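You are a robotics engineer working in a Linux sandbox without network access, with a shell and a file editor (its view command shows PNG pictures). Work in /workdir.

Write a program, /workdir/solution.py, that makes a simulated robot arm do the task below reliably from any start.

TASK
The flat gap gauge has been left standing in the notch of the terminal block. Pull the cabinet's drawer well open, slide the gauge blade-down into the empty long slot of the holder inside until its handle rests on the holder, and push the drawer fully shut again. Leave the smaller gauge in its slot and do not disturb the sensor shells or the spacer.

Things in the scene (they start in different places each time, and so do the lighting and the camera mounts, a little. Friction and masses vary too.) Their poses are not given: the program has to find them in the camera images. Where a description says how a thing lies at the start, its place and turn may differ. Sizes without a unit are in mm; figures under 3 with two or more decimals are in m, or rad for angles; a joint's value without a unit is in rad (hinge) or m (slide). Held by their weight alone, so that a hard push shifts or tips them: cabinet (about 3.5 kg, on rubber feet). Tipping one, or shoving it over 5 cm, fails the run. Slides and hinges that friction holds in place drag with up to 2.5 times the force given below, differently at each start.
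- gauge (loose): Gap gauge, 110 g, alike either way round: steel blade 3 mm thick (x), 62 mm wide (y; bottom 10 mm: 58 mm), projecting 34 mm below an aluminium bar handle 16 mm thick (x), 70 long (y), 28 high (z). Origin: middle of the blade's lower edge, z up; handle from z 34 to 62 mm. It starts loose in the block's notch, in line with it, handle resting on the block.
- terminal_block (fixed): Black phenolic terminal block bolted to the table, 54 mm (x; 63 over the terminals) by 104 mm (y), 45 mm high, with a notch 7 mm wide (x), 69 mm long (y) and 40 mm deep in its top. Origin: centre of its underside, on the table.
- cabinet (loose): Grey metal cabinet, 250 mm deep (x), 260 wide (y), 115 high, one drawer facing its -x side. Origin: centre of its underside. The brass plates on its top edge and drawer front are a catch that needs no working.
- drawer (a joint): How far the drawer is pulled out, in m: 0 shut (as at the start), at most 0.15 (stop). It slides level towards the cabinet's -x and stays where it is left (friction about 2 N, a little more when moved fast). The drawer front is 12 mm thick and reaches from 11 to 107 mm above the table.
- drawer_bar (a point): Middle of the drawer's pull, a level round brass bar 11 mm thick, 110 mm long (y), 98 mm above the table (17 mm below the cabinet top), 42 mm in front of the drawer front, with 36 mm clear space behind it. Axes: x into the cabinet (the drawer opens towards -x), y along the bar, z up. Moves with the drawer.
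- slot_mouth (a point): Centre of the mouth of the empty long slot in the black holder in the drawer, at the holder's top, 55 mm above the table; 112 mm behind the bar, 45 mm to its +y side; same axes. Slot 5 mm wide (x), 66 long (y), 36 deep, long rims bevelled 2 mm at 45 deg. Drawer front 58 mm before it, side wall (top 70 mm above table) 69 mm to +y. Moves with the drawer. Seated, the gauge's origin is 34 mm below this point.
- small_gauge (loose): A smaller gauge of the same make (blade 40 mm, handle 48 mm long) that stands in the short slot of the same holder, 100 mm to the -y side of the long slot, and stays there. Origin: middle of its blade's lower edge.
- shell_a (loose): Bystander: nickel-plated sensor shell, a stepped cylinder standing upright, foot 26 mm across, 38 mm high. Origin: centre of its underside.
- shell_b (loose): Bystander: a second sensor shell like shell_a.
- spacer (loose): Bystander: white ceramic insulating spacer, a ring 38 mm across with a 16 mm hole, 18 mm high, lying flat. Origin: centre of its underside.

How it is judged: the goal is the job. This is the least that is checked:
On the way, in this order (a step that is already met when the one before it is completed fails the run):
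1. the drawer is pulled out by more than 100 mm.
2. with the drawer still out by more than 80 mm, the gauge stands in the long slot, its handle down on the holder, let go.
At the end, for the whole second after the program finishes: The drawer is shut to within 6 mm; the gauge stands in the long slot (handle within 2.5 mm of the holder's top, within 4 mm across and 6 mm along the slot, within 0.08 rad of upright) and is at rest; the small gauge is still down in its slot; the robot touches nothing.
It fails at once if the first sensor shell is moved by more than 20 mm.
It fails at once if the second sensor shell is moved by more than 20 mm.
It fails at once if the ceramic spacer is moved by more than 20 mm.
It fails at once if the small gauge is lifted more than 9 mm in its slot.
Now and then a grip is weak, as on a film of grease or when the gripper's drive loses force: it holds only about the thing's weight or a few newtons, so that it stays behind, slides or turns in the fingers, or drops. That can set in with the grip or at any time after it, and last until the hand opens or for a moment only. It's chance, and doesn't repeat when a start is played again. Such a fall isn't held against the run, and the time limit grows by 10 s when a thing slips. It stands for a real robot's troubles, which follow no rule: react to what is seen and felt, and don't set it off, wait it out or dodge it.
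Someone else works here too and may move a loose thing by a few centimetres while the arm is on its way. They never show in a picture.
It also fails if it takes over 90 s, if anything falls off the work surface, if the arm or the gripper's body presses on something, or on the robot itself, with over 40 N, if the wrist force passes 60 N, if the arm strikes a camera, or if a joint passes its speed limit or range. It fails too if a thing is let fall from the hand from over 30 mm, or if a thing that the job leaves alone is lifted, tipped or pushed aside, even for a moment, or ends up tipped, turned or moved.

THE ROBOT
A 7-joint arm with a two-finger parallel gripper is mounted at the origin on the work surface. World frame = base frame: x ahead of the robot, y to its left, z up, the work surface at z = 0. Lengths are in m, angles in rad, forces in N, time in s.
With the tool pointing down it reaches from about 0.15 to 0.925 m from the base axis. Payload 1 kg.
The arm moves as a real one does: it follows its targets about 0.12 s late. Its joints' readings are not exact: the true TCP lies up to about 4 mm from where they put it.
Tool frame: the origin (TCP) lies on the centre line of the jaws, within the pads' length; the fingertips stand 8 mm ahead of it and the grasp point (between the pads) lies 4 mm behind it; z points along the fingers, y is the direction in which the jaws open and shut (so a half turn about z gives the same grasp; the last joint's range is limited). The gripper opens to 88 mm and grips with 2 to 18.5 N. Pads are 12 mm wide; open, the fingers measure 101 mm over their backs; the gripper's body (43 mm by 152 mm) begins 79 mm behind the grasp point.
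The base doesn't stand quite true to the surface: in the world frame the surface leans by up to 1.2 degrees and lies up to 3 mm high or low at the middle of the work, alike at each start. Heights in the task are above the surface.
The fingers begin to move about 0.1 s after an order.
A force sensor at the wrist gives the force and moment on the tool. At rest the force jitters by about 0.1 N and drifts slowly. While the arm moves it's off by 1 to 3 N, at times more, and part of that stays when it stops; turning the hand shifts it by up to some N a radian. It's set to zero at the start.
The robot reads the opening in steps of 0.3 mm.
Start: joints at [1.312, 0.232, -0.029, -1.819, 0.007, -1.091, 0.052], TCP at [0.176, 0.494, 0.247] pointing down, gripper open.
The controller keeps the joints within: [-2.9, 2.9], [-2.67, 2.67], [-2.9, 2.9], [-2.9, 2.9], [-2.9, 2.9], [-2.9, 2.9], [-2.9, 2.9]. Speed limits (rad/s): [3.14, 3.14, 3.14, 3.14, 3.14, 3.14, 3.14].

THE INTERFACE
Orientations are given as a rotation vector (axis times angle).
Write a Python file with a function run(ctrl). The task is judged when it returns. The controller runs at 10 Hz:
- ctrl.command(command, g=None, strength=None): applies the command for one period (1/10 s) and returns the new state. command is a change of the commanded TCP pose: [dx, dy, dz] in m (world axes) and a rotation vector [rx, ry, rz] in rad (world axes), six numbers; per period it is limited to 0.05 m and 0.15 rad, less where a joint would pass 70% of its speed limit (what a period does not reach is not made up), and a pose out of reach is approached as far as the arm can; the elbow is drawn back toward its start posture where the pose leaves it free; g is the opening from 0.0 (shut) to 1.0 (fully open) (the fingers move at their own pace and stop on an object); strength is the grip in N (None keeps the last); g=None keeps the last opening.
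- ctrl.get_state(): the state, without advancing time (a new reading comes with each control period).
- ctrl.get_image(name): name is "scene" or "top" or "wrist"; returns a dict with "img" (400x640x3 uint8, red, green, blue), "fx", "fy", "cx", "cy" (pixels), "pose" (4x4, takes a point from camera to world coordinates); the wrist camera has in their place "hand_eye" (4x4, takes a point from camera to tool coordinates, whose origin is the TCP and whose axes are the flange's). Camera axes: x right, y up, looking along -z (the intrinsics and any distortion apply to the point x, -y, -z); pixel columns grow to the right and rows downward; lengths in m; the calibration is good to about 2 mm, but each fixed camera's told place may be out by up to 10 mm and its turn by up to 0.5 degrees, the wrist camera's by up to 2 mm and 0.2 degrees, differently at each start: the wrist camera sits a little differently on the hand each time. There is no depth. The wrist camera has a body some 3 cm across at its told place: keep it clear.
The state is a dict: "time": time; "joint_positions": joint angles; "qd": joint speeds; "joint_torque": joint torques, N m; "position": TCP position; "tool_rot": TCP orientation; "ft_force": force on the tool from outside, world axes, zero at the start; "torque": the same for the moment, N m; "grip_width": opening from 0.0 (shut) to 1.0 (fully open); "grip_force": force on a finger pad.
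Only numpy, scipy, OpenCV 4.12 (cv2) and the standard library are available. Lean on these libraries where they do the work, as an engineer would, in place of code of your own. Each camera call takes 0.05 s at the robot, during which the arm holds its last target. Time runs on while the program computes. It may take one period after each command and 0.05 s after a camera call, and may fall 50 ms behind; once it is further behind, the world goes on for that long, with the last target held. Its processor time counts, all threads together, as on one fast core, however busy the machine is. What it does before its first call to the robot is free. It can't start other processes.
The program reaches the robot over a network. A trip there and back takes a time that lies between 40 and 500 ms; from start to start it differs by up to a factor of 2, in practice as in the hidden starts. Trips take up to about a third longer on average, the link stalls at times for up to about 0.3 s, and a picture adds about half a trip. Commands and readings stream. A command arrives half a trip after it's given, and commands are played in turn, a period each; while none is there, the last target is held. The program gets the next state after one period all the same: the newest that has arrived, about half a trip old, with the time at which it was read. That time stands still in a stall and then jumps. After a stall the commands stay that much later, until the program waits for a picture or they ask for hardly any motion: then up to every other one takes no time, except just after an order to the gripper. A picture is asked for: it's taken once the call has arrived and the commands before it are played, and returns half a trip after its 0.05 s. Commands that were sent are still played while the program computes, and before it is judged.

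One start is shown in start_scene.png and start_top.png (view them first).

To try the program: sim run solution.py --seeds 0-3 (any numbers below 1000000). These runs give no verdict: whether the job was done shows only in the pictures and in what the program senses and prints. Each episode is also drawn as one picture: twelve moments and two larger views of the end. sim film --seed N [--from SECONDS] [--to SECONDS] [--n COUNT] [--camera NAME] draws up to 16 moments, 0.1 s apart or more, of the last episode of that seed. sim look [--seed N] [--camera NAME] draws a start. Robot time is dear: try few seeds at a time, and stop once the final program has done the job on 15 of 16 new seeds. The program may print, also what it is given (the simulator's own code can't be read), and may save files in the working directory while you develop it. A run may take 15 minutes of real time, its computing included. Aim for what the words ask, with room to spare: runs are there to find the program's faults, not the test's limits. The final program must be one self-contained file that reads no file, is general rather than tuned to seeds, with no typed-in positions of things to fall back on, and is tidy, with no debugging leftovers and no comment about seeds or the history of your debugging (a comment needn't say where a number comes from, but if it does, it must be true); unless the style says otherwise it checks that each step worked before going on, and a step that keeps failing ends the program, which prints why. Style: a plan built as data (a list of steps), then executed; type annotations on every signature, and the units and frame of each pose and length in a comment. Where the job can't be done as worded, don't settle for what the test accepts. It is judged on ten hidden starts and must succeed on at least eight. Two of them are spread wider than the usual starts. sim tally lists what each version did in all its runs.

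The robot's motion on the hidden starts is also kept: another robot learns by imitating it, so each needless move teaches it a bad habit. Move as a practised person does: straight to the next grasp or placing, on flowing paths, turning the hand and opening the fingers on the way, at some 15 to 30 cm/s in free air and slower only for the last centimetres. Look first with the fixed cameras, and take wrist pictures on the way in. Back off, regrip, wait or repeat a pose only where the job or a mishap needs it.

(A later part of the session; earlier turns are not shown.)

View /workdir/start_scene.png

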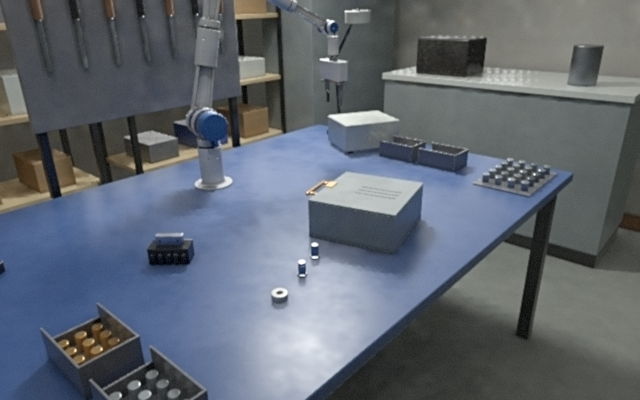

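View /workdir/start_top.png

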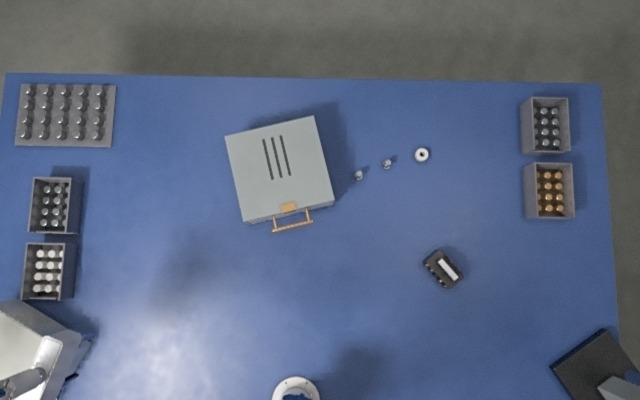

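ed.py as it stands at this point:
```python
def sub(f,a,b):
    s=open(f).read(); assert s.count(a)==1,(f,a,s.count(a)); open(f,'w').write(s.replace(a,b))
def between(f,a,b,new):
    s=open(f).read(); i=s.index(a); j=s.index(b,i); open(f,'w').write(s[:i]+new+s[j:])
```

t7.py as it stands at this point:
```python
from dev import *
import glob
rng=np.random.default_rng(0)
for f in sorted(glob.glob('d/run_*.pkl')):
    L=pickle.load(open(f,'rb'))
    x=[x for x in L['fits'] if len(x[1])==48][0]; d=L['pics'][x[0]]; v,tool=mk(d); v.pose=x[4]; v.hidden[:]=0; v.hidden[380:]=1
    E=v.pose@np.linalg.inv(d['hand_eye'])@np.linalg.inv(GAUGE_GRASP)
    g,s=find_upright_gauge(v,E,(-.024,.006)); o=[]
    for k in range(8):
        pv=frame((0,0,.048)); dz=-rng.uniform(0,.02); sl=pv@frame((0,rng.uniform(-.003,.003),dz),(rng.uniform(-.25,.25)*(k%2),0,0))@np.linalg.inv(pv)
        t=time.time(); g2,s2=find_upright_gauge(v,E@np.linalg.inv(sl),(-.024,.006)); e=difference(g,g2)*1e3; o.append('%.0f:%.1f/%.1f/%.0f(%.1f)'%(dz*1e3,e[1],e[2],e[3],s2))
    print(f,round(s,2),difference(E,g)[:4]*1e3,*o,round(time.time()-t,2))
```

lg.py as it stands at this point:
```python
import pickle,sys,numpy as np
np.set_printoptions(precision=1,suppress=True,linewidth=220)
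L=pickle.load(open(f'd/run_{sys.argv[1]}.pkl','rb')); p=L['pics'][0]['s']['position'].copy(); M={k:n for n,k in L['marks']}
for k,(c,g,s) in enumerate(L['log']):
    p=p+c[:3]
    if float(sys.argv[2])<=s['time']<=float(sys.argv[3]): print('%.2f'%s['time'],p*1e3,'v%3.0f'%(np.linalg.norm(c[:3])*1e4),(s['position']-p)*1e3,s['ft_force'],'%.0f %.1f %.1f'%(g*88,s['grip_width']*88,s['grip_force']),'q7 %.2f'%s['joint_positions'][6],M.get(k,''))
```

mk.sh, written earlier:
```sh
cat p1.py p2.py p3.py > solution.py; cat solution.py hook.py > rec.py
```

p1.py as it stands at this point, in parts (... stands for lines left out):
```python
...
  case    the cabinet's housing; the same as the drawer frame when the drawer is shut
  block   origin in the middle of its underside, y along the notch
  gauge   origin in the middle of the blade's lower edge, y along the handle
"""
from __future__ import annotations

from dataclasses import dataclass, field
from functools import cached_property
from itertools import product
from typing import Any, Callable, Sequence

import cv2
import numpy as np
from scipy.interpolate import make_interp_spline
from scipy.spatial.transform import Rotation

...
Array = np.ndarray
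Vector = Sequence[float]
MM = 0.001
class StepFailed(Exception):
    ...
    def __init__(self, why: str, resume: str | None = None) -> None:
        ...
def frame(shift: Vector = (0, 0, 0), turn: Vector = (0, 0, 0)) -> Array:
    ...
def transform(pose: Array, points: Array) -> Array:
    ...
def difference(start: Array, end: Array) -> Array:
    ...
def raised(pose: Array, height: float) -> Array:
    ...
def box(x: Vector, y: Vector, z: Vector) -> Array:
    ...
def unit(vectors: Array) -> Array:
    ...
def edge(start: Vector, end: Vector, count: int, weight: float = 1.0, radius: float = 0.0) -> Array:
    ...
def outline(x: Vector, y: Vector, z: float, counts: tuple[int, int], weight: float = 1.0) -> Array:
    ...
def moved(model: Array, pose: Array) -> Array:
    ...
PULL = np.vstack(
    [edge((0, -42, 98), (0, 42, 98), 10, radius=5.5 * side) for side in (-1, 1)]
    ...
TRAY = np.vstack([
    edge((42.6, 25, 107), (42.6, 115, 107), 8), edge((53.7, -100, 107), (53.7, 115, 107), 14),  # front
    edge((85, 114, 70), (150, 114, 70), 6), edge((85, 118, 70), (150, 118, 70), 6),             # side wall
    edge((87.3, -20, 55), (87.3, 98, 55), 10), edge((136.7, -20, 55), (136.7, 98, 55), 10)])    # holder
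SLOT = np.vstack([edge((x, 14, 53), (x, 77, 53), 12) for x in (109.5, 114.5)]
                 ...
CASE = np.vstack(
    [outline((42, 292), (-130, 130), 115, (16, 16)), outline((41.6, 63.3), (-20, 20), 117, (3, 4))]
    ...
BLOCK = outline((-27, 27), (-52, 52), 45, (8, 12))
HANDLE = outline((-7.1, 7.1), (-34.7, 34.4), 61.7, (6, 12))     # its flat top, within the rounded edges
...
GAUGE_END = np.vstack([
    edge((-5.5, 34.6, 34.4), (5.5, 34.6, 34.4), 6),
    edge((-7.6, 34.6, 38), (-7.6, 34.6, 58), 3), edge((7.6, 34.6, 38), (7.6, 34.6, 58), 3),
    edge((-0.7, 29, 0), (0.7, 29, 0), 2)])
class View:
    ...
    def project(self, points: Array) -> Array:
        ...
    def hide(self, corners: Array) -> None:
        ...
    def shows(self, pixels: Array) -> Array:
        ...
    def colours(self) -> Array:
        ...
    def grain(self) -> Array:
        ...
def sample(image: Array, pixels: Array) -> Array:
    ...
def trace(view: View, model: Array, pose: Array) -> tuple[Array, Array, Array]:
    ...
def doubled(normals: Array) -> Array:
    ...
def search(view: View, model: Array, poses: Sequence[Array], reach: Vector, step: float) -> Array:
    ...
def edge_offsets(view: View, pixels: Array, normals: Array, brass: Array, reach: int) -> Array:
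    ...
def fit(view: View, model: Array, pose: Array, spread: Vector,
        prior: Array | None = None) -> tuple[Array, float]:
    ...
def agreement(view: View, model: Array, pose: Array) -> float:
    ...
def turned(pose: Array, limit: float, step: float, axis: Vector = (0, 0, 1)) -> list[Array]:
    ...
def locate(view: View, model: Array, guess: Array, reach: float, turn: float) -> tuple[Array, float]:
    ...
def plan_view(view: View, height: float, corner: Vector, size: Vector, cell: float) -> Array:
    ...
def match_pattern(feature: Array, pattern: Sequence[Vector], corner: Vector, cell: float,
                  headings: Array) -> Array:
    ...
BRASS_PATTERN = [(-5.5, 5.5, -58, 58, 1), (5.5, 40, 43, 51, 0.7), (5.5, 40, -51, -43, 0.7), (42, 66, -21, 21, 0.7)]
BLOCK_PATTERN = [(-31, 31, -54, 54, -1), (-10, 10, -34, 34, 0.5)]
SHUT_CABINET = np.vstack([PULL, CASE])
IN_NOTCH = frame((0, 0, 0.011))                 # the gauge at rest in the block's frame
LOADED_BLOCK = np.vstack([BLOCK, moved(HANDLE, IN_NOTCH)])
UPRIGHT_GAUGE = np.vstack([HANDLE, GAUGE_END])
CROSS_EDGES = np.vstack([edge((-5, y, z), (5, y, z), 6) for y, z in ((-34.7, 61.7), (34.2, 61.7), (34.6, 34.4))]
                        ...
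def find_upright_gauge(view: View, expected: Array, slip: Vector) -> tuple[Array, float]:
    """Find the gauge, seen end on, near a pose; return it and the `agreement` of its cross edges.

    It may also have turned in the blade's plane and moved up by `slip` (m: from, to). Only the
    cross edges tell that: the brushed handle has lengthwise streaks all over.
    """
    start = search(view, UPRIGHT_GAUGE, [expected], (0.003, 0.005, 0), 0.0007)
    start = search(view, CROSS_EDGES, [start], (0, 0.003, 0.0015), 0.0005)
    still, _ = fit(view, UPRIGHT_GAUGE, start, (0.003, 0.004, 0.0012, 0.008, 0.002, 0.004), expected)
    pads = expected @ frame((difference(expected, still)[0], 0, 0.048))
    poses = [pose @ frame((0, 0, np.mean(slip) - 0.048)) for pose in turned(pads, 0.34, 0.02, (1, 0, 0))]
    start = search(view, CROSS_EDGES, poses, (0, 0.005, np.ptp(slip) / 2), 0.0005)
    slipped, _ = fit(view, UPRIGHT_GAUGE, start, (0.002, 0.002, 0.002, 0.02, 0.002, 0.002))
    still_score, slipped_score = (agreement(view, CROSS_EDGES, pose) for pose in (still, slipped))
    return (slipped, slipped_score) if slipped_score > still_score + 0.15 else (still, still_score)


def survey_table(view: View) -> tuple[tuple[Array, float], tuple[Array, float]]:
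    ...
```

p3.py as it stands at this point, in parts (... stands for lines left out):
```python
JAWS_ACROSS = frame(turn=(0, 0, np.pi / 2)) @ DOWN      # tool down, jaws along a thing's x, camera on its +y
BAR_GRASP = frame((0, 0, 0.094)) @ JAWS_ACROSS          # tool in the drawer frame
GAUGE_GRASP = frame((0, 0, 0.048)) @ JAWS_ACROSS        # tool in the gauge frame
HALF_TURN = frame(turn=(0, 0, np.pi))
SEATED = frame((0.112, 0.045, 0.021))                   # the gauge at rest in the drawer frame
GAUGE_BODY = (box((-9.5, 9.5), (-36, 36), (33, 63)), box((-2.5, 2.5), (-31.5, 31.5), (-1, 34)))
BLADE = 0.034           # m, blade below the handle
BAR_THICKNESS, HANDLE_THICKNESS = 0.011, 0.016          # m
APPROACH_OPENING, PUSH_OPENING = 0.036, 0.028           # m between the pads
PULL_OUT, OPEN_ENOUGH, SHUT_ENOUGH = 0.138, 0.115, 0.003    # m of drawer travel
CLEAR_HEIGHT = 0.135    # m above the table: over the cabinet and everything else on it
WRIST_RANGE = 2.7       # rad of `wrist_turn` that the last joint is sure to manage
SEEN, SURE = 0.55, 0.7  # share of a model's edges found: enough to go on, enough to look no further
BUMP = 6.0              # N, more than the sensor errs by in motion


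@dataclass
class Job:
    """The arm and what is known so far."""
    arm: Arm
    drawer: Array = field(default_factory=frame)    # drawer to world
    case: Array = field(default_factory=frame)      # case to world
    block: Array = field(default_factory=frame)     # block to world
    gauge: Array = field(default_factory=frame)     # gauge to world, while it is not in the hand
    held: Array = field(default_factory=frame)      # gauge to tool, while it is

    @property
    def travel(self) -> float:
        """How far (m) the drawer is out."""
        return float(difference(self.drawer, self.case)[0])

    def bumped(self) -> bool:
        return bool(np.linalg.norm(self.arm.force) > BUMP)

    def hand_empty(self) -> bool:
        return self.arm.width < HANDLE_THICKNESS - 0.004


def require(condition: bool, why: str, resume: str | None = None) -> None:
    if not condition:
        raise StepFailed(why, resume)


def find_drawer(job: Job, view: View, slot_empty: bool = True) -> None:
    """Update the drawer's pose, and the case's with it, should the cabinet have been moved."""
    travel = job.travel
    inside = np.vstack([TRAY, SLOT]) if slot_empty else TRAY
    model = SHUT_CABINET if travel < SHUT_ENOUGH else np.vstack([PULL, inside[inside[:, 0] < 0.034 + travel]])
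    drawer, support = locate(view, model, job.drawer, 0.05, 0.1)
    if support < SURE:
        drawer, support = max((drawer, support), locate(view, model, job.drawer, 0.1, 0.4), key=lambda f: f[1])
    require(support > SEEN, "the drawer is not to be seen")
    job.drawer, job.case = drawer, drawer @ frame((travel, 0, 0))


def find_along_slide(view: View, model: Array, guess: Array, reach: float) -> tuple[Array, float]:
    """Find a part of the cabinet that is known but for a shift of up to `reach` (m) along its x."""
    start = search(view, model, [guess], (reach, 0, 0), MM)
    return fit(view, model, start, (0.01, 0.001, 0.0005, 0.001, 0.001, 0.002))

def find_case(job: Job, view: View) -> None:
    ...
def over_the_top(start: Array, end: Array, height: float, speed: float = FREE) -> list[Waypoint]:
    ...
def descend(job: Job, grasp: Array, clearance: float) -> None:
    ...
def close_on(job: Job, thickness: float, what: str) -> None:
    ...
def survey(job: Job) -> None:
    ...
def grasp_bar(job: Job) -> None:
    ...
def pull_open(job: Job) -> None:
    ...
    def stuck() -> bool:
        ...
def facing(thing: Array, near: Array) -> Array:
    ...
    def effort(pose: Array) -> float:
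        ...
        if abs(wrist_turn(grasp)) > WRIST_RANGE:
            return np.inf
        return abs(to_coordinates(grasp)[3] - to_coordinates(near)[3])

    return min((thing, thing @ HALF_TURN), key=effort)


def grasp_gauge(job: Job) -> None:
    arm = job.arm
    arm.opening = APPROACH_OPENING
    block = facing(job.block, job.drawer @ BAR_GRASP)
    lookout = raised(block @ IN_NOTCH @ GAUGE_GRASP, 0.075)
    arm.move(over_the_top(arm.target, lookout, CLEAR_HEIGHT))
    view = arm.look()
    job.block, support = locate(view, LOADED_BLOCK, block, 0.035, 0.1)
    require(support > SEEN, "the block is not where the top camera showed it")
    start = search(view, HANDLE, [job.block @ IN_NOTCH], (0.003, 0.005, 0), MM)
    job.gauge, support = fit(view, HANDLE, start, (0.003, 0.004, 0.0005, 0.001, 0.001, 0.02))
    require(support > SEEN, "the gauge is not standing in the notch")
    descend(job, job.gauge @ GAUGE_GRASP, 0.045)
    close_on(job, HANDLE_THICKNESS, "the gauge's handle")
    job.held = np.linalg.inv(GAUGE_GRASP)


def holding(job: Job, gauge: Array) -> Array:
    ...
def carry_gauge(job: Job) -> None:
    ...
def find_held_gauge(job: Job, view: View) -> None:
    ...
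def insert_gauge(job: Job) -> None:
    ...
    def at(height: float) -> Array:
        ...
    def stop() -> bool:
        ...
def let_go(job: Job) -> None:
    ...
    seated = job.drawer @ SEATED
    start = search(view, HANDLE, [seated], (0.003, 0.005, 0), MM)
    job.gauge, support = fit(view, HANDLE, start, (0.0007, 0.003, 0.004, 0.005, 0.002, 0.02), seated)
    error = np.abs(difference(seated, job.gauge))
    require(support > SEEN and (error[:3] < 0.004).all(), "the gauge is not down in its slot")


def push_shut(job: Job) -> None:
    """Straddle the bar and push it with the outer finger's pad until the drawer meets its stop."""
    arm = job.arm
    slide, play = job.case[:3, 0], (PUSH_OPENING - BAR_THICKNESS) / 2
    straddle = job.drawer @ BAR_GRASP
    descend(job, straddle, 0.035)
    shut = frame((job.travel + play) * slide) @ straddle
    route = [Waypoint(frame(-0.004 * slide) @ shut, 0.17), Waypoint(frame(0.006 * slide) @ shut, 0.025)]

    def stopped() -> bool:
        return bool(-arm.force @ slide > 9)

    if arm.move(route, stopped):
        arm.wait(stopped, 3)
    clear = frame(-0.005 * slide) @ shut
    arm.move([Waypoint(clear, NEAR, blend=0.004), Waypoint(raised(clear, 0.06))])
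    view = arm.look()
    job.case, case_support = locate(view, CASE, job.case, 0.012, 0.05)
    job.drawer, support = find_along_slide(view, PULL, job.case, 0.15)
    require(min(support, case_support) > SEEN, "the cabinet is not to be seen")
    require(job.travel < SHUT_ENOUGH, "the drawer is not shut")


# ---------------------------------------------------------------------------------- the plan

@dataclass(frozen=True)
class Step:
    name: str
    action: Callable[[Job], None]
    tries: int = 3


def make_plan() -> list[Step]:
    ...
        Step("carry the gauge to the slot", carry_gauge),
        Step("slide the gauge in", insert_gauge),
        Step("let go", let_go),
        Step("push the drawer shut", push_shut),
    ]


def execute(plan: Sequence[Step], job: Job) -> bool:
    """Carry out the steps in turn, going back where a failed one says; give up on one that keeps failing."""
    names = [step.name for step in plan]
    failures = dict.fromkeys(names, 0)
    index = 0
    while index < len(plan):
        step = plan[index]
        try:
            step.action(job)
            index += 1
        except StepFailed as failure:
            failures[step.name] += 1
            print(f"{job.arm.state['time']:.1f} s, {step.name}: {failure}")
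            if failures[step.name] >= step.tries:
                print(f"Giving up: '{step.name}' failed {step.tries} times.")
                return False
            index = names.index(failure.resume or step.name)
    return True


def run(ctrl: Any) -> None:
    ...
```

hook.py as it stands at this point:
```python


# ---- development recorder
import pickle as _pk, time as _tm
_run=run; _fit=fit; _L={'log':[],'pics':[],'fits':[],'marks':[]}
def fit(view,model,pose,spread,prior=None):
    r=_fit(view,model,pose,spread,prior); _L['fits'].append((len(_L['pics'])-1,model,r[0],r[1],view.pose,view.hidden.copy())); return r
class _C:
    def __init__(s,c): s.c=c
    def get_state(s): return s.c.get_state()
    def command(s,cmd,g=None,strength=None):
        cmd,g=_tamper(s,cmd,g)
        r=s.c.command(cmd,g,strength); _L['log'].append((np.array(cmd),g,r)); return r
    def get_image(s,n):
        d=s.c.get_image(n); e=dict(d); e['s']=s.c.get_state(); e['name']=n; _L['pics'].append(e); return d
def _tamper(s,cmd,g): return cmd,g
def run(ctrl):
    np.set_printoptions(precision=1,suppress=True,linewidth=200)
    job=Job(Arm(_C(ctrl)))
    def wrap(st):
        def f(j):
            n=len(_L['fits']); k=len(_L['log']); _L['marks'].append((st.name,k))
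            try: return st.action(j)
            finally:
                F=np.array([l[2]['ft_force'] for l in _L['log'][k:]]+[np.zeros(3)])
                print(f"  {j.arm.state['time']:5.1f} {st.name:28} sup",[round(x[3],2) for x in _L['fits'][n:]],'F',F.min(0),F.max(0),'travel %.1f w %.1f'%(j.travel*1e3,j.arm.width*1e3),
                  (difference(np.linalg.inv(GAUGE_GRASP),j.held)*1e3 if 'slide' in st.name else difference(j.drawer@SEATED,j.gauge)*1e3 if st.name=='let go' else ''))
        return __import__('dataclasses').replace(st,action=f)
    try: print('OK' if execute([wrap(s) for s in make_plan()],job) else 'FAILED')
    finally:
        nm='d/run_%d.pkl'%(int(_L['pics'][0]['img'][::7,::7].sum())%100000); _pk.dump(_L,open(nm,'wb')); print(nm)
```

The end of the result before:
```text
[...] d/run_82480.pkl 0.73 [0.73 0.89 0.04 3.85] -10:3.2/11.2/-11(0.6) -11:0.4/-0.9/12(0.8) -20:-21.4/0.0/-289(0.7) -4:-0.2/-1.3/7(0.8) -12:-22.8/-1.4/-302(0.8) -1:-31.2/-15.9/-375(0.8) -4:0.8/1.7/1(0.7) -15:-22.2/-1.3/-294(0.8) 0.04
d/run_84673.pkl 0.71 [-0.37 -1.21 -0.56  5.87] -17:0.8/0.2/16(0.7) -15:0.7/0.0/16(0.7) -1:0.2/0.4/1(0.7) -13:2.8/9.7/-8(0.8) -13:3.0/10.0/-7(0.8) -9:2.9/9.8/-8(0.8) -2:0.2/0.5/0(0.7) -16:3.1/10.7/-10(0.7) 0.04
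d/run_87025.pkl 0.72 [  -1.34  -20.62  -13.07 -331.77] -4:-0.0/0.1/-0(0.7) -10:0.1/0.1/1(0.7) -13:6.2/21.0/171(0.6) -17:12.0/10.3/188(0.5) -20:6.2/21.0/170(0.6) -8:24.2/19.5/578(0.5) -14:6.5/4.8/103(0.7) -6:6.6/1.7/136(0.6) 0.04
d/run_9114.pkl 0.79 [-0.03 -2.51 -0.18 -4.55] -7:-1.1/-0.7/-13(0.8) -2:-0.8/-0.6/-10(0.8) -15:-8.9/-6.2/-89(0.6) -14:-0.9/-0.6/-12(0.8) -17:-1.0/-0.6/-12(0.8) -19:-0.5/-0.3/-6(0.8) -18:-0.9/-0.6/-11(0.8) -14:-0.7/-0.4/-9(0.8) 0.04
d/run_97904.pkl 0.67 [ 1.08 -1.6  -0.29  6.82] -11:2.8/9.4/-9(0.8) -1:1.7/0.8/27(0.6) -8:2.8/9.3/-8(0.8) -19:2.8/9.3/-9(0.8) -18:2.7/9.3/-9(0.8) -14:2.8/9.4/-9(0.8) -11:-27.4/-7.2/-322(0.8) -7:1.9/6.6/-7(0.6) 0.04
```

```bash
cd /workdir; python3 - <<'E'
from ed import *
sub('p1.py','''    start = search(view, CROSS_EDGES, poses, (0, 0.005''','''    poses = [pose for pose in poses if (view.pose[:3, 3] - pose[:3, 3]) @ pose[:3, 1] > 0.047] or poses  # end in sight
    start = search(view, CROSS_EDGES, poses, (0, 0.005''')
between('p3.py','@dataclass\nclass Job','    @property\n    def travel','''class Place(Enum):
    """Where the gauge is."""
    NOTCH = auto()      # standing in the block, not yet seen from close by
    UPRIGHT = auto()    # standing at a measured pose, to be picked up
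    HAND = auto()
    SLOT = auto()
    LOST = auto()
    FLAT = auto()       # lying on its side at a measured pose


@dataclass
class Job:
    """The arm and what is known so far."""
    arm: Arm
    place: Place = Place.NOTCH
    drawer: Array = field(default_factory=frame)    # drawer to world
    case: Array = field(default_factory=frame)      # case to world
    block: Array = field(default_factory=frame)     # block to world
    gauge: Array = field(default_factory=frame)     # gauge to world, as last known out of the hand
    held: Array = field(default_factory=frame)      # gauge to tool, while it is in the hand
    misses: int = 0                                 # times the blade has missed the slot

''')
sub('p1.py','from functools','from enum import Enum, auto\nfrom functools')
between('p3.py','def require(','def find_drawer','''def require(condition: bool, why: str, resume: str | None = None) -> None:
    if not condition:
        raise StepFailed(why, resume)


def lose_gauge(job: Job, where: Array, why: str) -> NoReturn:
    """Fail the step with the gauge out of the hand, somewhere around the pose `where`."""
    job.place, job.gauge = Place.LOST, where
    raise StepFailed(why, resume="find the lost gauge")


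def check_held(job: Job) -> None:
    if job.hand_empty():
        lose_gauge(job, job.arm.pose @ job.held, "the gauge slipped out of the fingers")


''')
sub('p1.py','Callable, Sequence','Callable, NoReturn, Sequence')
between('p3.py','def grasp_gauge','def push_shut','''def approach_gauge(job: Job) -> None:
    """Go to the block and measure how the gauge stands in the notch."""
    arm = job.arm
    arm.opening = APPROACH_OPENING
    block = facing(job.block, job.drawer @ BAR_GRASP)
    arm.move(over_the_top(arm.target, raised(block @ IN_NOTCH @ GAUGE_GRASP, 0.075), CLEAR_HEIGHT))
    view = arm.look()
    block, support = locate(view, LOADED_BLOCK, block, 0.035, 0.1)
    if support > SEEN:
        job.block = block
        start = search(view, HANDLE, [block @ IN_NOTCH], (0.003, 0.005, 0), MM)
        job.gauge, support = fit(view, HANDLE, start, (0.003, 0.004, 0.0005, 0.001, 0.001, 0.02))
    if support <= SEEN:
        lose_gauge(job, job.block @ IN_NOTCH, "the gauge is not down in the notch")
    job.place = Place.UPRIGHT


def grasp_gauge(job: Job) -> None:
    try:
        descend(job, job.gauge @ GAUGE_GRASP, 0.045)
        close_on(job, HANDLE_THICKNESS, "the gauge's handle")
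    except StepFailed as failure:
        lose_gauge(job, job.gauge, str(failure))
    job.place, job.held = Place.HAND, np.linalg.inv(GAUGE_GRASP)


def holding(job: Job, gauge: Array) -> Array:
    """The tool pose that puts the held gauge at this pose."""
    return gauge @ np.linalg.inv(job.held)


def slot_lookout(job: Job) -> Array:
    """The tool pose from which the held gauge and the slot are seen together, just short of the slot."""
    return holding(job, job.drawer @ SEATED @ frame((0, -0.018, BLADE + 0.048)))


def carry_gauge(job: Job) -> None:
    arm = job.arm
    start, lookout = arm.target, slot_lookout(job)
    height = CLEAR_HEIGHT + GAUGE_GRASP[2, 3]
    route = [Waypoint(raised(start, BLADE + 0.006), 0.16)]
    if np.linalg.norm((lookout - start)[:2, 3]) > 0.05:
        route += [Waypoint(raised(start, height - start[2, 3]), blend=0.07),
                  Waypoint(raised(lookout, height - lookout[2, 3]), blend=0.035)]
    arm.move([*route, Waypoint(lookout, NEAR)], job.hand_empty)
    check_held(job)


def insert_gauge(job: Job) -> None:
    """Line the blade up with the slot, both measured in one picture, and lower it until the handle lands."""
    arm = job.arm
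    view = arm.look()
    check_held(job)
    gauge, _ = find_upright_gauge(view, view.tool @ job.held, (-0.024, 0.004))
    job.held = np.linalg.inv(view.tool) @ gauge
    for part in GAUGE_BODY:
        view.hide(transform(gauge, part))
    find_drawer(job, view)
    find_case(job, view)
    along = (0, 0, -0.004, 0.004)[job.misses % 4]       # m: a miss is aimed anew, then to either side
    seat, up = holding(job, job.drawer @ SEATED @ frame((0, along, 0))), job.drawer[:3, 2]

    def at(height: float) -> Array:
        return frame(height * up) @ seat

    def above_seat() -> float:
        return float(up @ (arm.pose - seat)[:3, 3])

    def stop() -> bool:
        return bool(arm.force @ up > (2.5 if above_seat() < 0.005 else 4.5)) or job.hand_empty()

    arm.tare = arm.state["ft_force"]
    route = [Waypoint(at(BLADE + 0.028), 0.1, blend=0.02), Waypoint(at(BLADE + 0.006), 0.1),
             Waypoint(at(BLADE - 0.005), FINE), Waypoint(at(0.002), 0.06), Waypoint(at(-0.004), 0.012)]
    arm.move(route, stop, lead=0.032)
    check_held(job)
    if above_seat() > BLADE - 0.009:    # any lower, and it is the handle that has landed
        job.misses += 1
        arm.move([Waypoint(at(BLADE + 0.02), NEAR, blend=0.02), Waypoint(slot_lookout(job), NEAR)])
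        raise StepFailed("the blade missed the slot")
    arm.release(PUSH_OPENING)
    job.place = Place.SLOT


def is_seated(job: Job, gauge: Array) -> bool:
    error = np.abs(difference(job.drawer @ SEATED, gauge))
    return bool((error[:3] < 0.0045).all() and (error[3:] < 0.06).all())


def approach_bar(job: Job) -> None:
    """Go back over the bar, and check from there that the gauge is down in its slot."""
    arm = job.arm
    arm.opening = PUSH_OPENING
    arm.move(over_the_top(arm.target, raised(job.drawer @ BAR_GRASP, 0.05), CLEAR_HEIGHT))
    view = arm.look()
    find_drawer(job, view, slot_empty=False)
    seated = job.drawer @ SEATED
    start = search(view, HANDLE, [seated], (0.003, 0.005, 0), MM)
    job.gauge, support = fit(view, HANDLE, start, (0.0007, 0.003, 0.004, 0.005, 0.002, 0.02), seated)
    if support <= SEEN or not is_seated(job, job.gauge):
        lose_gauge(job, seated, "the gauge is not down in its slot")


''')
sub('p3.py','# ---------------------------------------------------------------------------------- the plan','''# ------------------------------------------------------------------------------ after a slip

def find_standing_gauge(job: Job, rest: Array) -> bool:
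    """Look whether the gauge stands at or askew above a resting pose in the notch or the slot."""
    arm = job.arm
    arm.move(over_the_top(arm.target, rest @ frame((0, 0.02, 0.09)) @ GAUGE_GRASP, CLEAR_HEIGHT))
    view = arm.look()
    gauge, score = find_upright_gauge(view, rest, (-0.003, 0.026))
    _, support = fit(view, HANDLE, gauge, (0.002, 0.001, 0.001, 0.005, 0.002, 0.03))
    print('standing',score,support,difference(rest,gauge)*1e3)
    if score < 0.35 or support <= SEEN:
        return False
    job.gauge, job.place = gauge, Place.SLOT if is_seated(job, gauge) else Place.UPRIGHT
    return True


def find_gauge(job: Job) -> None:
    arm = job.arm
    arm.opening = APPROACH_OPENING
    for rest in (job.block @ IN_NOTCH, job.drawer @ SEATED):
        if np.linalg.norm((rest - job.gauge)[:2, 3]) < 0.06 and find_standing_gauge(job, rest):
            return
    arm.opening = FULL_OPENING
    lookout = frame((*job.gauge[:2, 3], 0.22), (0, 0, to_coordinates(arm.target)[3])) @ DOWN
    arm.move(over_the_top(arm.target, lookout, CLEAR_HEIGHT))
    view = arm.look()
    arm.look("top")
    raise StepFailed("the gauge is nowhere to be seen")


# ---------------------------------------------------------------------------------- the plan''')
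between('p3.py','    tries: int = 3','def execute','''    only_if: Place | None = None    # the step is passed over unless the gauge is here
    tries: int = 3


def make_plan() -> list[Step]:
    return [
        Step("survey the table", survey),
        Step("grasp the bar", grasp_bar),
        Step("pull the drawer open", pull_open),
        Step("find the lost gauge", find_gauge, only_if=Place.LOST, tries=2),
        Step("go to the gauge", approach_gauge, only_if=Place.NOTCH),
        Step("grasp the gauge", grasp_gauge, only_if=Place.UPRIGHT),
        Step("carry the gauge to the slot", carry_gauge, only_if=Place.HAND, tries=4),
        Step("slide the gauge in", insert_gauge, only_if=Place.HAND, tries=5),
        Step("go to the bar", approach_bar),
        Step("push the drawer shut", push_shut),
    ]


''')
sub('p3.py','            step.action(job)\n','            if step.only_if in (None, job.place):\n                step.action(job)\n')
sub('hook.py',"st.name=='let go'","st.name=='go to the bar'")
E
sh mk.sh; python3 t7.py; sim run rec.py --seeds 15-22 | grep -v -e drawn | cut -c1-190
```

```text
d/run_21285.pkl 0.71 [ 0.84 -2.03 -0.81 -5.06] -13:3.9/12.4/4(0.5) -0:-1.2/-0.8/-15(0.7) -12:-0.2/-0.2/-1(0.7) -19:0.2/-0.5/23(0.6) -17:-0.1/-0.1/-1(0.7) -4:-1.1/-0.7/-13(0.7) -6:0.6/-0.1/27(0.6) -2:-0.5/-0.4/-6(0.7) 0.03
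d/run_54089.pkl 0.73 [ 1.76 -1.88  0.24 -5.46] -12:-0.1/-0.0/-1(0.7) -20:-0.3/-0.1/-5(0.7) -14:-0.0/0.0/-1(0.7) -14:-0.2/0.0/-3(0.7) -10:2.6/8.7/-5(0.6) -7:0.6/-0.2/36(0.7) -12:-0.0/0.1/-1(0.7) -18:-0.5/-0.2/-7(0.8) 0.03
d/run_63198.pkl 0.52 [ 1.57 -0.87  0.41  8.12] -2:0.2/0.4/0(0.5) -5:0.5/-0.9/16(0.5) -7:0.3/-1.1/14(0.5) -16:0.4/0.1/7(0.5) -8:0.2/-1.2/13(0.5) -12:0.3/-1.1/13(0.5) -4:0.8/-0.7/19(0.5) -2:0.4/0.2/8(0.6) 0.02
d/run_69854.pkl 0.59 [ 0.9  -1.69 -0.18  4.35] -9:3.0/9.5/-9(0.4) -9:-15.4/12.1/-253(0.5) -19:0.0/-0.1/2(0.6) -10:-0.2/-0.3/1(0.6) -8:2.9/9.2/-8(0.4) -19:20.0/17.0/173(0.6) -19:0.0/-0.1/2(0.6) -17:-0.2/-0.3/-0(0.6) 0.03
d/run_71130.pkl 0.56 [ 0.22 -1.23  0.41 -2.62] -3:0.5/0.8/12(0.5) -16:0.4/-0.2/23(0.6) -16:0.5/-0.1/24(0.6) -11:0.6/-1.0/31(0.6) -1:0.1/-0.0/14(0.6) -1:0.4/-1.1/29(0.6) -15:4.3/14.0/0(0.5) -1:0.4/-0.1/24(0.6) 0.04
d/run_72417.pkl 0.62 [ 1.8  -2.3  -0.98  0.33] -7:0.1/-0.3/5(0.6) -11:-10.1/-7.1/-97(0.6) -18:-0.1/-0.3/2(0.6) -6:0.9/-0.2/42(0.6) -16:-0.1/-0.3/2(0.6) -8:0.1/-0.2/4(0.6) -19:-0.1/-0.3/2(0.6) -12:0.4/-0.8/39(0.6) 0.03
d/run_79141.pkl 0.76 [ 1.38 -2.33  0.29 -1.32] -8:2.4/7.1/-5(0.5) -16:0.1/0.2/-1(0.8) -0:0.1/0.1/1(0.8) -13:0.5/0.7/2(0.7) -19:-0.6/-0.3/-7(0.8) -1:1.8/1.1/32(0.7) -10:2.8/8.3/-6(0.5) -6:0.2/0.3/1(0.8) 0.03
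d/run_79925.pkl 0.64 [-0.79 -0.97  0.32  7.35] -18:0.4/0.3/6(0.7) -20:0.9/0.6/10(0.6) -18:0.3/0.2/6(0.6) -19:0.8/0.6/10(0.6) -17:0.3/0.1/5(0.6) -13:0.4/0.2/6(0.6) -8:0.3/0.1/5(0.6) -12:0.4/0.2/6(0.6) 0.03
d/run_82480.pkl 0.73 [0.73 0.89 0.04 3.85] -10:0.2/-1.0/10(0.8) -11:0.4/-0.9/12(0.8) -20:-21.4/0.0/-289(0.7) -4:-0.2/-1.3/7(0.8) -12:0.2/-1.0/10(0.8) -1:0.0/-1.2/9(0.8) -4:0.8/1.7/1(0.7) -15:0.7/-0.7/15(0.8) 0.04
d/run_84673.pkl 0.71 [-0.37 -1.21 -0.56  5.87] -17:0.8/0.2/16(0.7) -15:0.7/0.0/16(0.7) -1:0.2/0.4/1(0.7) -13:2.8/9.7/-8(0.8) -13:3.0/10.0/-7(0.8) -9:2.9/9.8/-8(0.8) -2:0.2/0.5/0(0.7) -16:3.1/10.7/-10(0.7) 0.02
d/run_87025.pkl 0.66 [  -1.3   -13.46  -10.97 -235.13] -4:0.0/0.0/0(0.7) -10:-3.0/-4.3/-16(0.8) -13:1.7/16.6/74(0.6) -17:6.5/5.4/91(0.5) -20:1.7/16.6/73(0.6) -8:19.5/13.4/481(0.5) -14:0.5/0.4/7(0.7) -6:0.3/-2.6/40(0.6) 0.04
d/run_9114.pkl 0.79 [-0.03 -2.51 -0.18 -4.55] -7:-1.1/-0.7/-13(0.8) -2:-0.8/-0.6/-10(0.8) -15:-8.9/-6.2/-89(0.6) -14:-0.9/-0.6/-12(0.8) -17:-1.0/-0.6/-12(0.8) -19:-0.5/-0.3/-6(0.8) -18:-0.9/-0.6/-11(0.8) -14:-0.7/-0.4/-9(0.8) 0.03
d/run_97904.pkl 0.67 [ 1.08 -1.6  -0.29  6.82] -11:2.8/9.4/-9(0.8) -1:1.7/0.8/27(0.6) -8:2.8/9.3/-8(0.8) -19:2.8/9.3/-9(0.8) -18:2.7/9.3/-9(0.8) -14:2.8/9.4/-9(0.8) -11:2.8/9.4/-9(0.8) -7:1.9/6.6/-7(0.6) 0.04
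seed 15: ran (22.94 s, 0.17 s of it while the program computed)
  peaks (forces smoothed over 0.04 s; joint_speed as a share of its limit): {'wrist_N': 11.74, 'joint_speed': 0.24}
  printed:
        0.1 survey the table             sup [0.84, 0.99] F [0. 0. 0.] [0. 0. 0.] travel 0.0 w 88.1 
        4.0 grasp the bar                sup [0.87] F [-1.3 -1.  -1.6] [3.8 0.8 0.9] travel 0.0 w 10.3 
        5.5 pull the drawer open         sup [] F [ 0.  -3.8 -2.2] [6.4 0.8 4.7] travel 136.5 w 10.3 
        8.1 go to the gauge              sup [0.85, 1.0] F [-1.3 -3.1 -1.1] [3.7 1.7 4.7] travel 136.5 w 35.9 
        9.5 grasp the gauge              sup [] F [-0.7 -0.5 -0.3] [0.4 0.5 2. ] travel 136.5 w 16.0 
       12.0 carry the gauge to the slot  sup [] F [-1.3 -1.7 -1.8] [1.8 1.2 3.6] travel 136.5 w 16.0 
       14.6 slide the gauge in           sup [0.78, 0.8, 0.93, 0.91] F [-0.8 -0.7 -1.8] [0.5 1.1 0.4] travel 136.8 w 16.0 [-0.8 -1.1  1.5 -0.1  0.   1.9]
       16.1 go to the bar                sup [0.93, 1.0] F [-0.5 -0.5 -0.7] [1.2 0.9 1.7] travel 136.8 w 27.9 [ 0.6 -0.9  0.7  1.1  0.2  2.3]
       18.9 push the drawer shut         sup [0.7, 1.0] F [-9.7 -0.2 -4.4] [0.4 3.3 7.5] travel 10.5 w 27.9 
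    18.9 s, push the drawer shut: the drawer is not shut
       21.6 push the drawer shut         sup [0.74, 0.97] F [-9.6 -1.1 -0.5] [0.5 1.3 7.4] travel -1.1 w 27.9 
    OK
    d/run_79925.pkl
seed 16: ran (19.48 s, 0.13 s of it while the program computed)
  peaks (forces smoothed over 0.04 s; joint_speed as a share of its limit): {'wrist_N': 13.51, 'joint_speed': 0.36}
  printed:
        0.1 survey the table             sup [0.98, 0.86] F [0. 0. 0.] [0. 0. 0.] travel 0.0 w 88.1 
        4.2 grasp the bar                sup [0.86] F [-1.8 -1.3 -1.2] [1.1 1.1 3.9] travel 0.0 w 10.3 
        5.4 pull the drawer open         sup [] F [-2.2 -3.  -3.7] [5.7 1.2 3.9] travel 136.2 w 10.3 
        7.3 go to the gauge              sup [0.89, 1.0] F [-0.9 -0.7 -1.2] [1.2 1.2 1. ] travel 136.2 w 35.9 
        8.7 grasp the gauge              sup [] F [-0.  -0.4 -1.1] [1.6 0.4 0.6] travel 136.2 w 16.0 
       10.6 carry the gauge to the slot  sup [] F [-0.8 -0.5 -2.3] [1.8 0.9 2.1] travel 136.2 w 16.0 
       13.2 slide the gauge in           sup [0.94, 0.94, 0.89, 0.76] F [-3.  -0.9 -1.9] [1.  0.6 6.6] travel 134.8 w 16.0 [ 0.1 -1.8 -0.4 11.  -0.1  1.2]
       14.7 go to the bar                sup [0.91, 0.83] F [-0.5 -0.2 -1. ] [1.1 1.  0.8] travel 134.8 w 27.9 [ 0.4  0.5  0.2  0.6  0.  -2.3]
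       18.1 push the drawer shut         sup [0.7, 1.0] F [-12.2  -0.9  -2.8] [0.8 2.7 5.6] travel -1.1 w 27.9 
    OK
    d/run_14401.pkl
seed 17: ran (21.24 s, 0.15 s of it while the program computed)
  peaks (forces smoothed over 0.04 s; joint_speed as a share of its limit): {'wrist_N': 13.4, 'joint_speed': 0.26}
  printed:
        0.1 survey the table             sup [0.97, 0.91] F [0. 0. 0.] [0. 0. 0.] travel -0.0 w 88.1 
        3.9 grasp the bar                sup [0.91] F [-1.6 -1.3 -0.6] [1.1 1.1 3.9] travel 0.0 w 10.3 
        5.3 pull the drawer open         sup [] F [-1.1 -4.6 -2.8] [5.6 2.1 5.2] travel 136.6 w 10.3 
        8.1 go to the gauge              sup [0.82, 0.89] F [-1.6 -0.9 -1. ] [0.7 1.3 0.8] travel 136.6 w 35.9 
        9.5 grasp the gauge              sup [] F [-1.1 -0.9 -0.7] [0.8 0.7 3.5] travel 136.6 w 16.0 
       12.3 carry the gauge to the slot  sup [] F [-1.8 -2.  -1.9] [1.  0.9 3.2] travel 136.6 w 16.0 
       14.8 slide the gauge in           sup [0.79, 0.83, 0.99, 0.84] F [-3.6 -1.  -2.1] [ 0.2  0.4 12.4] travel 135.6 w 16.0 [ 0.8 -2.3 -1.7  0.6  0.  -0.2]
       16.4 go to the bar                sup [0.96, 0.92] F [-3.4 -0.9 -1. ] [ 1.1  1.1 12.1] travel 135.6 w 27.9 [ 0.1 -0.8  1.4  0.7 -0.1 -4.6]
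       19.9 push the drawer shut         sup [0.89, 0.92] F [-12.7  -0.5  -2.1] [0.4 2.5 5.3] travel -0.9 w 27.9 
    OK
    d/run_25079.pkl
seed 18: ran (21.17 s, 0.12 s of it while the program computed)
  peaks (forces smoothed over 0.04 s; joint_speed as a share of its limit): {'wrist_N': 17.59, 'joint_speed': 0.29}
  printed:
        0.1 survey the table             sup [0.94, 0.92] F [0. 0. 0.] [0. 0. 0.] travel -0.0 w 88.1 
        4.0 grasp the bar                sup [0.87] F [-2.4 -1.2 -1.5] [0.9 0.9 4.9] travel -0.0 w 10.3 
        5.3 pull the drawer open         sup [] F [-2.2 -3.3 -6.6] [7.  0.9 3.9] travel 134.4 w 11.0 
        8.3 go to the gauge              sup [0.88, 1.0] F [-1.5 -1.1 -1.9] [0.9 0.9 1.8] travel 134.4 w 35.9 
        9.6 grasp the gauge              sup [] F [-0.3 -0.8 -1. ] [0.4 0.3 0.8] travel 134.4 w 16.0 
       12.6 carry the gauge to the slot  sup [] F [-1.5 -1.5 -2.3] [1.4 1.1 3.1] travel 134.4 w 16.0 
       15.0 slide the gauge in           sup [0.74, 0.81, 0.84, 0.83] F [-5.  -0.8 -1.8] [0.5 0.4 7. ] travel 132.5 w 16.0 [ 0.4 -1.5 -1.7  8.9 -0.1 -1.3]
       16.6 go to the bar                sup [0.97, 0.67] F [-0.3 -1.1 -1.3] [1.5 0.5 0.7] travel 132.5 w 27.9 [-0.1  0.5  1.  -0.1 -0.1  1.9]
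       19.8 push the drawer shut         sup [0.77, 0.94] F [-13.   -1.4  -0.9] [ 1.2  3.  11.8] travel -1.0 w 27.9 
    OK
    d/run_11416.pkl
seed 19: ran (21.48 s, 0.12 s of it while the program computed)
  peaks (forces smoothed over 0.04 s; joint_speed as a share of its limit): {'wrist_N': 9.63, 'joint_speed': 0.23}
  printed:
        0.3 survey the table             sup [0.98, 0.93] F [0. 0. 0.] [0. 0. 0.] travel 0.0 w 88.1 
        3.8 grasp the bar                sup [0.82] F [-1.1 -1.3 -1.3] [2.2 1.1 0.8] travel -0.0 w 10.3 
        5.2 pull the drawer open         sup [] F [ 0.  -4.5 -2.3] [5.6 2.2 4.6] travel 136.7 w 10.3 
        8.0 go to the gauge              sup [0.93, 1.0] F [-1.2 -4.7 -1.4] [3.4 1.6 5.1] travel 136.7 w 35.9 
        9.4 grasp the gauge              sup [] F [-0.6 -0.4 -0.8] [0.3 0.4 3.1] travel 136.7 w 16.0 
       12.2 carry the gauge to the slot  sup [] F [-1.2 -1.1 -2.7] [0.9 0.7 2.8] travel 136.7 w 16.0 
       14.8 slide the gauge in           sup [0.72, 0.83, 0.94, 0.84] F [-2.9 -1.2 -1.9] [0.2 0.5 6.4] travel 137.1 w 16.0 [ 0.2 -1.8  0.3  7.5  0.  -0.6]
       16.5 go to the bar                sup [0.87, 0.83] F [-2.9 -1.2 -0.9] [1.1 1.5 6.4] travel 137.1 w 27.9 [ 0.4  0.1 -0.7  1.1  0.1 -9. ]
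       20.1 push the drawer shut         sup [0.72, 0.97] F [-9.2 -1.1 -2.5] [1.1 3.7 4.3] travel -0.9 w 27.9 
    OK
    d/run_53138.pkl
seed 20: ran (20.73 s, 0.18 s of it while the program computed)
  peaks (forces smoothed over 0.04 s; joint_speed as a share of its limit): {'wrist_N': 16.31, 'joint_speed': 0.29}
  printed:
        0.2 survey the table             sup [0.97, 0.93] F [0. 0. 0.] [0. 0. 0.] travel 0.0 w 88.1 
        3.9 grasp the bar                sup [0.83] F [-5.7 -1.2 -1. ] [1.  1.2 5.9] travel 0.0 w 10.3 
        5.3 pull the drawer open         sup [] F [-4.3 -2.7 -5.4] [6.  1.3 6.2] travel 134.7 w 10.3 
        8.0 go to the gauge              sup [0.74, 0.78] F [-1.5 -0.8 -0.5] [0.9 1.3 1.4] travel 134.7 w 35.9 
        9.3 grasp the gauge              sup [] F [-1.2 -0.6 -0.6] [0.  0.5 3.3] travel 134.7 w 16.0 
       11.9 carry the gauge to the slot  sup [] F [-1.3 -1.6 -1.7] [0.8 1.5 3.2] travel 134.7 w 16.0 
       14.4 slide the gauge in           sup [0.79, 0.81, 0.89, 0.78] F [-4.6 -1.2 -1.5] [0.  0.3 9.5] travel 132.0 w 16.0 [ 0.3 -1.9 -0.6  7.9  0.   0.1]
       15.9 go to the bar                sup [0.9, 0.78] F [-1.1 -0.8 -1.4] [1.1 0.7 1.2] travel 132.0 w 27.9 [0.4 0.1 1.8 0.5 0.1 7.4]
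       19.3 push the drawer shut         sup [0.77, 0.75] F [-12.6  -1.1  -0.5] [ 0.5  2.1 10.9] travel -1.8 w 27.9 
    OK
    d/run_32577.pkl
seed 21: ran (20.98 s, 0.13 s of it while the program computed)
  peaks (forces smoothed over 0.04 s; joint_speed as a share of its limit): {'wrist_N': 14.62, 'joint_speed': 0.24}
  printed:
        0.1 survey the table             sup [0.91, 0.92] F [0. 0. 0.] [0. 0. 0.] travel -0.0 w 88.1 
        3.9 grasp the bar                sup [0.88] F [-0.7 -1.  -1.5] [1.1 1.3 1.3] travel -0.0 w 10.3 
        5.2 pull the drawer open         sup [] F [-1.1 -4.  -2.8] [5.7 1.2 3.2] travel 136.6 w 10.6 
        8.0 go to the gauge              sup [0.93, 1.0] F [-1.1 -0.7 -1.5] [1.2 1.8 0.6] travel 136.6 w 35.9 
        9.3 grasp the gauge              sup [] F [-0.6 -0.3 -0.8] [0.6 0.8 4. ] travel 136.6 w 16.0 
       12.2 carry the gauge to the slot  sup [] F [-1.  -1.4 -2.6] [1.3 1.2 3.3] travel 136.6 w 16.0 
       14.9 slide the gauge in           sup [0.91, 0.91, 0.91, 0.8] F [-1.4 -0.2 -1.6] [0.6 0.6 1.1] travel 136.4 w 16.0 [ 1.3 -2.7 -0.4  6.4 -0.1 -1. ]
       16.4 go to the bar                sup [0.92, 0.97] F [-0.8  0.  -1.3] [2.1 1.4 0.8] travel 136.4 w 27.9 [0.8 0.1 0.7 0.8 0.4 4.5]
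       19.6 push the drawer shut         sup [0.8, 0.95] F [-12.7  -1.2  -1.4] [1.4 4.2 6.9] travel -1.0 w 27.9 
    OK
    d/run_98486.pkl
seed 22: ran (20.61 s, 0.15 s of it while the program computed)
  peaks (forces smoothed over 0.04 s; joint_speed as a share of its limit): {'wrist_N': 15.87, 'joint_speed': 0.3}
  printed:
        0.2 survey the table             sup [0.85, 0.96] F [0. 0. 0.] [0. 0. 0.] travel 0.0 w 88.1 
        4.5 grasp the bar                sup [0.87] F [-4.  -0.5 -1.6] [1.1 1.3 5.9] travel 0.0 w 10.3 
        6.0 pull the drawer open         sup [] F [-3.9 -5.4 -9.6] [6.3 0.  5.9] travel 136.0 w 10.3 
        8.2 go to the gauge              sup [0.84, 0.78] F [-0.8 -3.3 -1.7] [3.  1.9 1.8] travel 136.0 w 35.9 
        9.6 grasp the gauge              sup [] F [-0.6 -0.6 -0.5] [0.6 0.7 2.7] travel 136.0 w 16.0 
       11.5 carry the gauge to the slot  sup [] F [-0.7 -1.  -2.4] [1.8 1.4 2.1] travel 136.0 w 16.0 
       14.1 slide the gauge in           sup [0.95, 0.95, 0.9, 0.75] F [-2.9 -0.7 -1.5] [0.2 0.4 9.5] travel 134.6 w 16.0 [ 1.5 -2.3 -0.9 -0.8  0.1  1.6]
       15.7 go to the bar                sup [0.94, 0.86] F [-0.3 -0.4 -0.9] [0.8 0.8 0.6] travel 134.6 w 27.9 [ 0.4 -0.3  1.6  0.8  0.1  1.9]
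       19.2 push the drawer shut         sup [0.74, 0.94] F [-13.4  -0.9  -0.3] [1.  2.2 8.9] travel -1.7 w 27.9 
    OK
    d/run_14160.pkl
8 run
```

```bash
cd /workdir; python3 lg.py 79925 16.5 18.5; python3 - <<'E'
from ed import *
between('p3.py','    straddle = job.drawer','    view = arm.look()\n    job.case, case_s','''    straddle = job.drawer @ frame((play / 3, 0, 0)) @ BAR_GRASP
    descend(job, straddle, 0.035)
    shut = job.drawer @ frame((job.travel + play, 0, 0)) @ BAR_GRASP

    def stopped() -> bool:
        near_stop = slide @ (shut - arm.pose)[:3, 3] < 0.005
        return bool(-arm.force @ slide > (9 if near_stop else 18))

    if arm.move([Waypoint(frame(-0.004 * slide) @ shut, 0.17), Waypoint(frame(0.006 * slide) @ shut, 0.025)], stopped):
        arm.wait(stopped, 3)
    clear = frame((slide @ (arm.pose - shut)[:3, 3] - 0.006) * slide) @ shut
    arm.move([Waypoint(clear, NEAR, blend=0.004), Waypoint(raised(clear, 0.06))])
''')
E
cat > tamper.sh <<'E'
# usage: tamper.sh name stepword n  -> opens the fingers for 2 periods, n periods into that step
sh mk.sh; cp rec.py $1.py; cat >> $1.py <<F
def _tamper(s,cmd,g):
    m=[k for n,k in _L['marks'] if n.startswith('$2')]
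    if m and 0<=len(_L['log'])-m[0]-($3)<${4:-2}: g=0.24
    return cmd,g
F
E
sh tamper.sh drop carry 10; sim run drop.py --seeds 8 | cut -c1-190;  sh tamper.sh stay carry 0 3; sim run stay.py --seeds 9 | cut -c1-190
```

```text
16.57 [415.8 151.7 107.1] v 90 [ 0.3  0.4 19.4] [-0.1  0.  -0.1] 28 27.9 0.0 q7 -1.08 
16.69 [415.8 151.7  98.8] v 83 [ 0.1  0.3 16.5] [-0.3  0.1  0.6] 28 27.9 0.0 q7 -1.08 
16.78 [415.8 151.7  95.7] v 31 [ 0.1  0.3 11.5] [-0.4  0.3 -0.1] 28 27.9 0.0 q7 -1.09 
16.89 [419.5 151.4  95.6] v 36 [-3.8  0.5  3.8] [-0.1 -0.2 -0.1] 28 27.9 0.0 q7 -1.09 
16.99 [430.3 150.5  95.6] v109 [-14.3   1.4   0.7] [ 0.1 -0.2  0.6] 28 27.9 0.0 q7 -1.09 
17.09 [446.3 149.1  95.5] v160 [-26.3   2.8   0. ] [-0.6  0.2  0.2] 28 27.9 0.0 q7 -1.10 
17.18 [462.4 147.7  95.4] v162 [-35.1   3.8  -0. ] [-9.7  3.3  7.5] 28 27.9 4.4 q7 -1.11 
17.28 [466.3 147.4  95.4] v 39 [-23.9   3.    0. ] [-6.6  0.7  3.7] 28 27.9 2.6 q7 -1.12 
17.39 [477.  146.4  95.3] v107 [-18.6   2.7   0.1] [-3.9  0.   3.2] 28 27.9 1.8 q7 -1.13 
17.48 [488.7 145.4  95.3] v118 [-23.3   3.    0.1] [-5.9  2.6  3.2] 28 27.9 2.8 q7 -1.14 
17.58 [500.5 144.4  95.2] v118 [-25.8   3.4   0.1] [-4.8  2.2  3.2] 28 27.9 2.7 q7 -1.15 
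17.68 [512.3 143.4  95.1] v118 [-26.1   3.5   0.1] [-5.6  3.2  3.4] 28 27.9 2.6 q7 -1.16 
17.79 [524.  142.4  95.1] v118 [-25.1   3.5   0.1] [-5.1  3.   3.3] 28 27.9 2.6 q7 -1.17 
17.89 [535.8 141.4  95. ] v118 [-25.1   3.6   0.1] [-5.5  2.9  3.3] 28 27.9 2.6 q7 -1.17 
17.99 [547.6 140.4  95. ] v118 [-25.1   3.7   0.1] [-5.4  3.   4.2] 28 27.9 2.6 q7 -1.18 
18.09 [555.  139.7  96.5] v 77 [-20.8   3.5  -1.5] [-5.5  3.1  3.1] 28 27.9 2.6 q7 -1.19 
18.18 [555.6 139.7 104.9] v 84 [-11.1   2.7  -9.8] [-4.   2.3 -0.1] 28 27.9 2.1 q7 -1.19 
18.29 [555.6 139.7 120.5] v156 [ -4.7   1.1 -24.1] [-3.9  1.8 -3.7] 28 27.9 1.9 q7 -1.20 
18.39 [555.6 139.7 139.4] v189 [ -4.   -0.8 -36.1] [-4.2 -0.1 -4.4] 28 27.9 2.2 q7 -1.20 
18.49 [555.6 139.7 151. ] v116 [  1.6  -0.4 -29.4] [ 0.4 -0.  -0.2] 28 27.9 0.0 q7 -1.20 
seed 8: ran (13.98 s, 0.07 s of it while the program computed)
  peaks (forces smoothed over 0.04 s; joint_speed as a share of its limit): {'wrist_N': 7.74, 'joint_speed': 0.31}
  printed:
        0.2 survey the table             sup [0.97, 0.87] F [0. 0. 0.] [0. 0. 0.] travel 0.0 w 88.1 
        3.8 grasp the bar                sup [0.85] F [-2.7 -1.3 -0.9] [1.6 1.5 6.4] travel 0.0 w 10.3 
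        5.2 pull the drawer open         sup [] F [-3.4 -2.  -4.4] [6.6 3.  6.7] travel 135.9 w 10.3 
        8.0 go to the gauge              sup [0.85, 0.78] F [-0.5 -1.2 -1.6] [2.2 0.7 1.3] travel 135.9 w 35.9 
        9.2 grasp the gauge              sup [] F [-0.5 -0.4 -0.6] [1.2 0.8 3.7] travel 135.9 w 16.0 
       10.8 carry the gauge to the slot  sup [] F [-0.3 -0.7 -1.5] [1.8 0.5 2.5] travel 135.9 w 1.7 
    10.8 s, carry the gauge to the slot: the gauge slipped out of the fingers
       12.2 find the lost gauge          sup [] F [-1.4 -0.3 -0.6] [1.  1.1 0.2] travel 135.9 w 88.1 
    12.2 s, find the lost gauge: the gauge is nowhere to be seen
       12.6 find the lost gauge          sup [] F [ 0.  -0.2 -0. ] [0.6 0.  0. ] travel 135.9 w 88.1 
    12.6 s, find the lost gauge: the gauge is nowhere to be seen
    Giving up: 'find the lost gauge' failed 2 times.
    FAILED
    d/run_84673.pkl
seed 8 drawn, picture: /workdir/pics/film_27_8.png
1 run
seed 9: ran (24.62 s, 0.07 s of it while the program computed)
  peaks (forces smoothed over 0.04 s; joint_speed as a share of its limit): {'wrist_N': 14.18, 'joint_speed': 0.29}
  printed:
        0.2 survey the table             sup [0.95, 0.93] F [0. 0. 0.] [0. 0. 0.] travel 0.0 w 88.1 
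        4.0 grasp the bar                sup [0.94] F [-5.5 -0.9 -0.9] [1.  1.4 7.5] travel 0.0 w 10.3 
        5.4 pull the drawer open         sup [] F [-5.4 -2.2 -4.4] [5.4 2.7 7.4] travel 136.9 w 10.3 
        8.4 go to the gauge              sup [0.9, 0.97] F [-1.1 -1.4 -1.1] [1.1 2.  0.8] travel 136.9 w 35.9 
        9.7 grasp the gauge              sup [] F [-0.9 -0.8 -0.7] [0.8 0.1 1.3] travel 136.9 w 16.0 
       10.4 carry the gauge to the slot  sup [] F [-0.7 -0.7 -0.8] [0.8 0.1 1.2] travel 136.9 w 4.0 
    10.4 s, carry the gauge to the slot: the gauge slipped out of the fingers
    standing 0.7437814834714264 1.0 [ 1.  -0.9  0.2  3.7 -0.1 -0.2]
       11.3 find the lost gauge          sup [0.84, 0.82, 1.0] F [-1.  -0.9 -0.2] [0.5 0.1 0.2] travel 136.9 w 35.9 
       12.8 grasp the gauge              sup [] F [-1.  -0.9 -1.1] [0.1 0.5 1. ] travel 136.9 w 16.0 
       15.8 carry the gauge to the slot  sup [] F [-1.1 -1.  -2.3] [0.9 1.4 3.6] travel 136.9 w 16.0 
       18.3 slide the gauge in           sup [0.95, 0.95, 0.83, 0.91] F [-1.7 -0.3 -1.5] [0.2 0.4 9.2] travel 134.0 w 16.0 [ 2.  -0.4  0.  -3.5 -0.  -0.5]
       19.9 go to the bar                sup [0.88, 1.0] F [-1.3 -0.6 -0.4] [0.4 1.7 1.1] travel 134.0 w 27.9 [ 0.6 -0.1  0.4  0.7  0.3  5.7]
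       23.3 push the drawer shut         sup [0.89, 0.69] F [-13.2  -2.6  -2.4] [0.7 1.5 6. ] travel -1.3 w 27.9 
    OK
    d/run_54089.pkl
seed 9 drawn, picture: /workdir/pics/film_28_9.png
1 run
```

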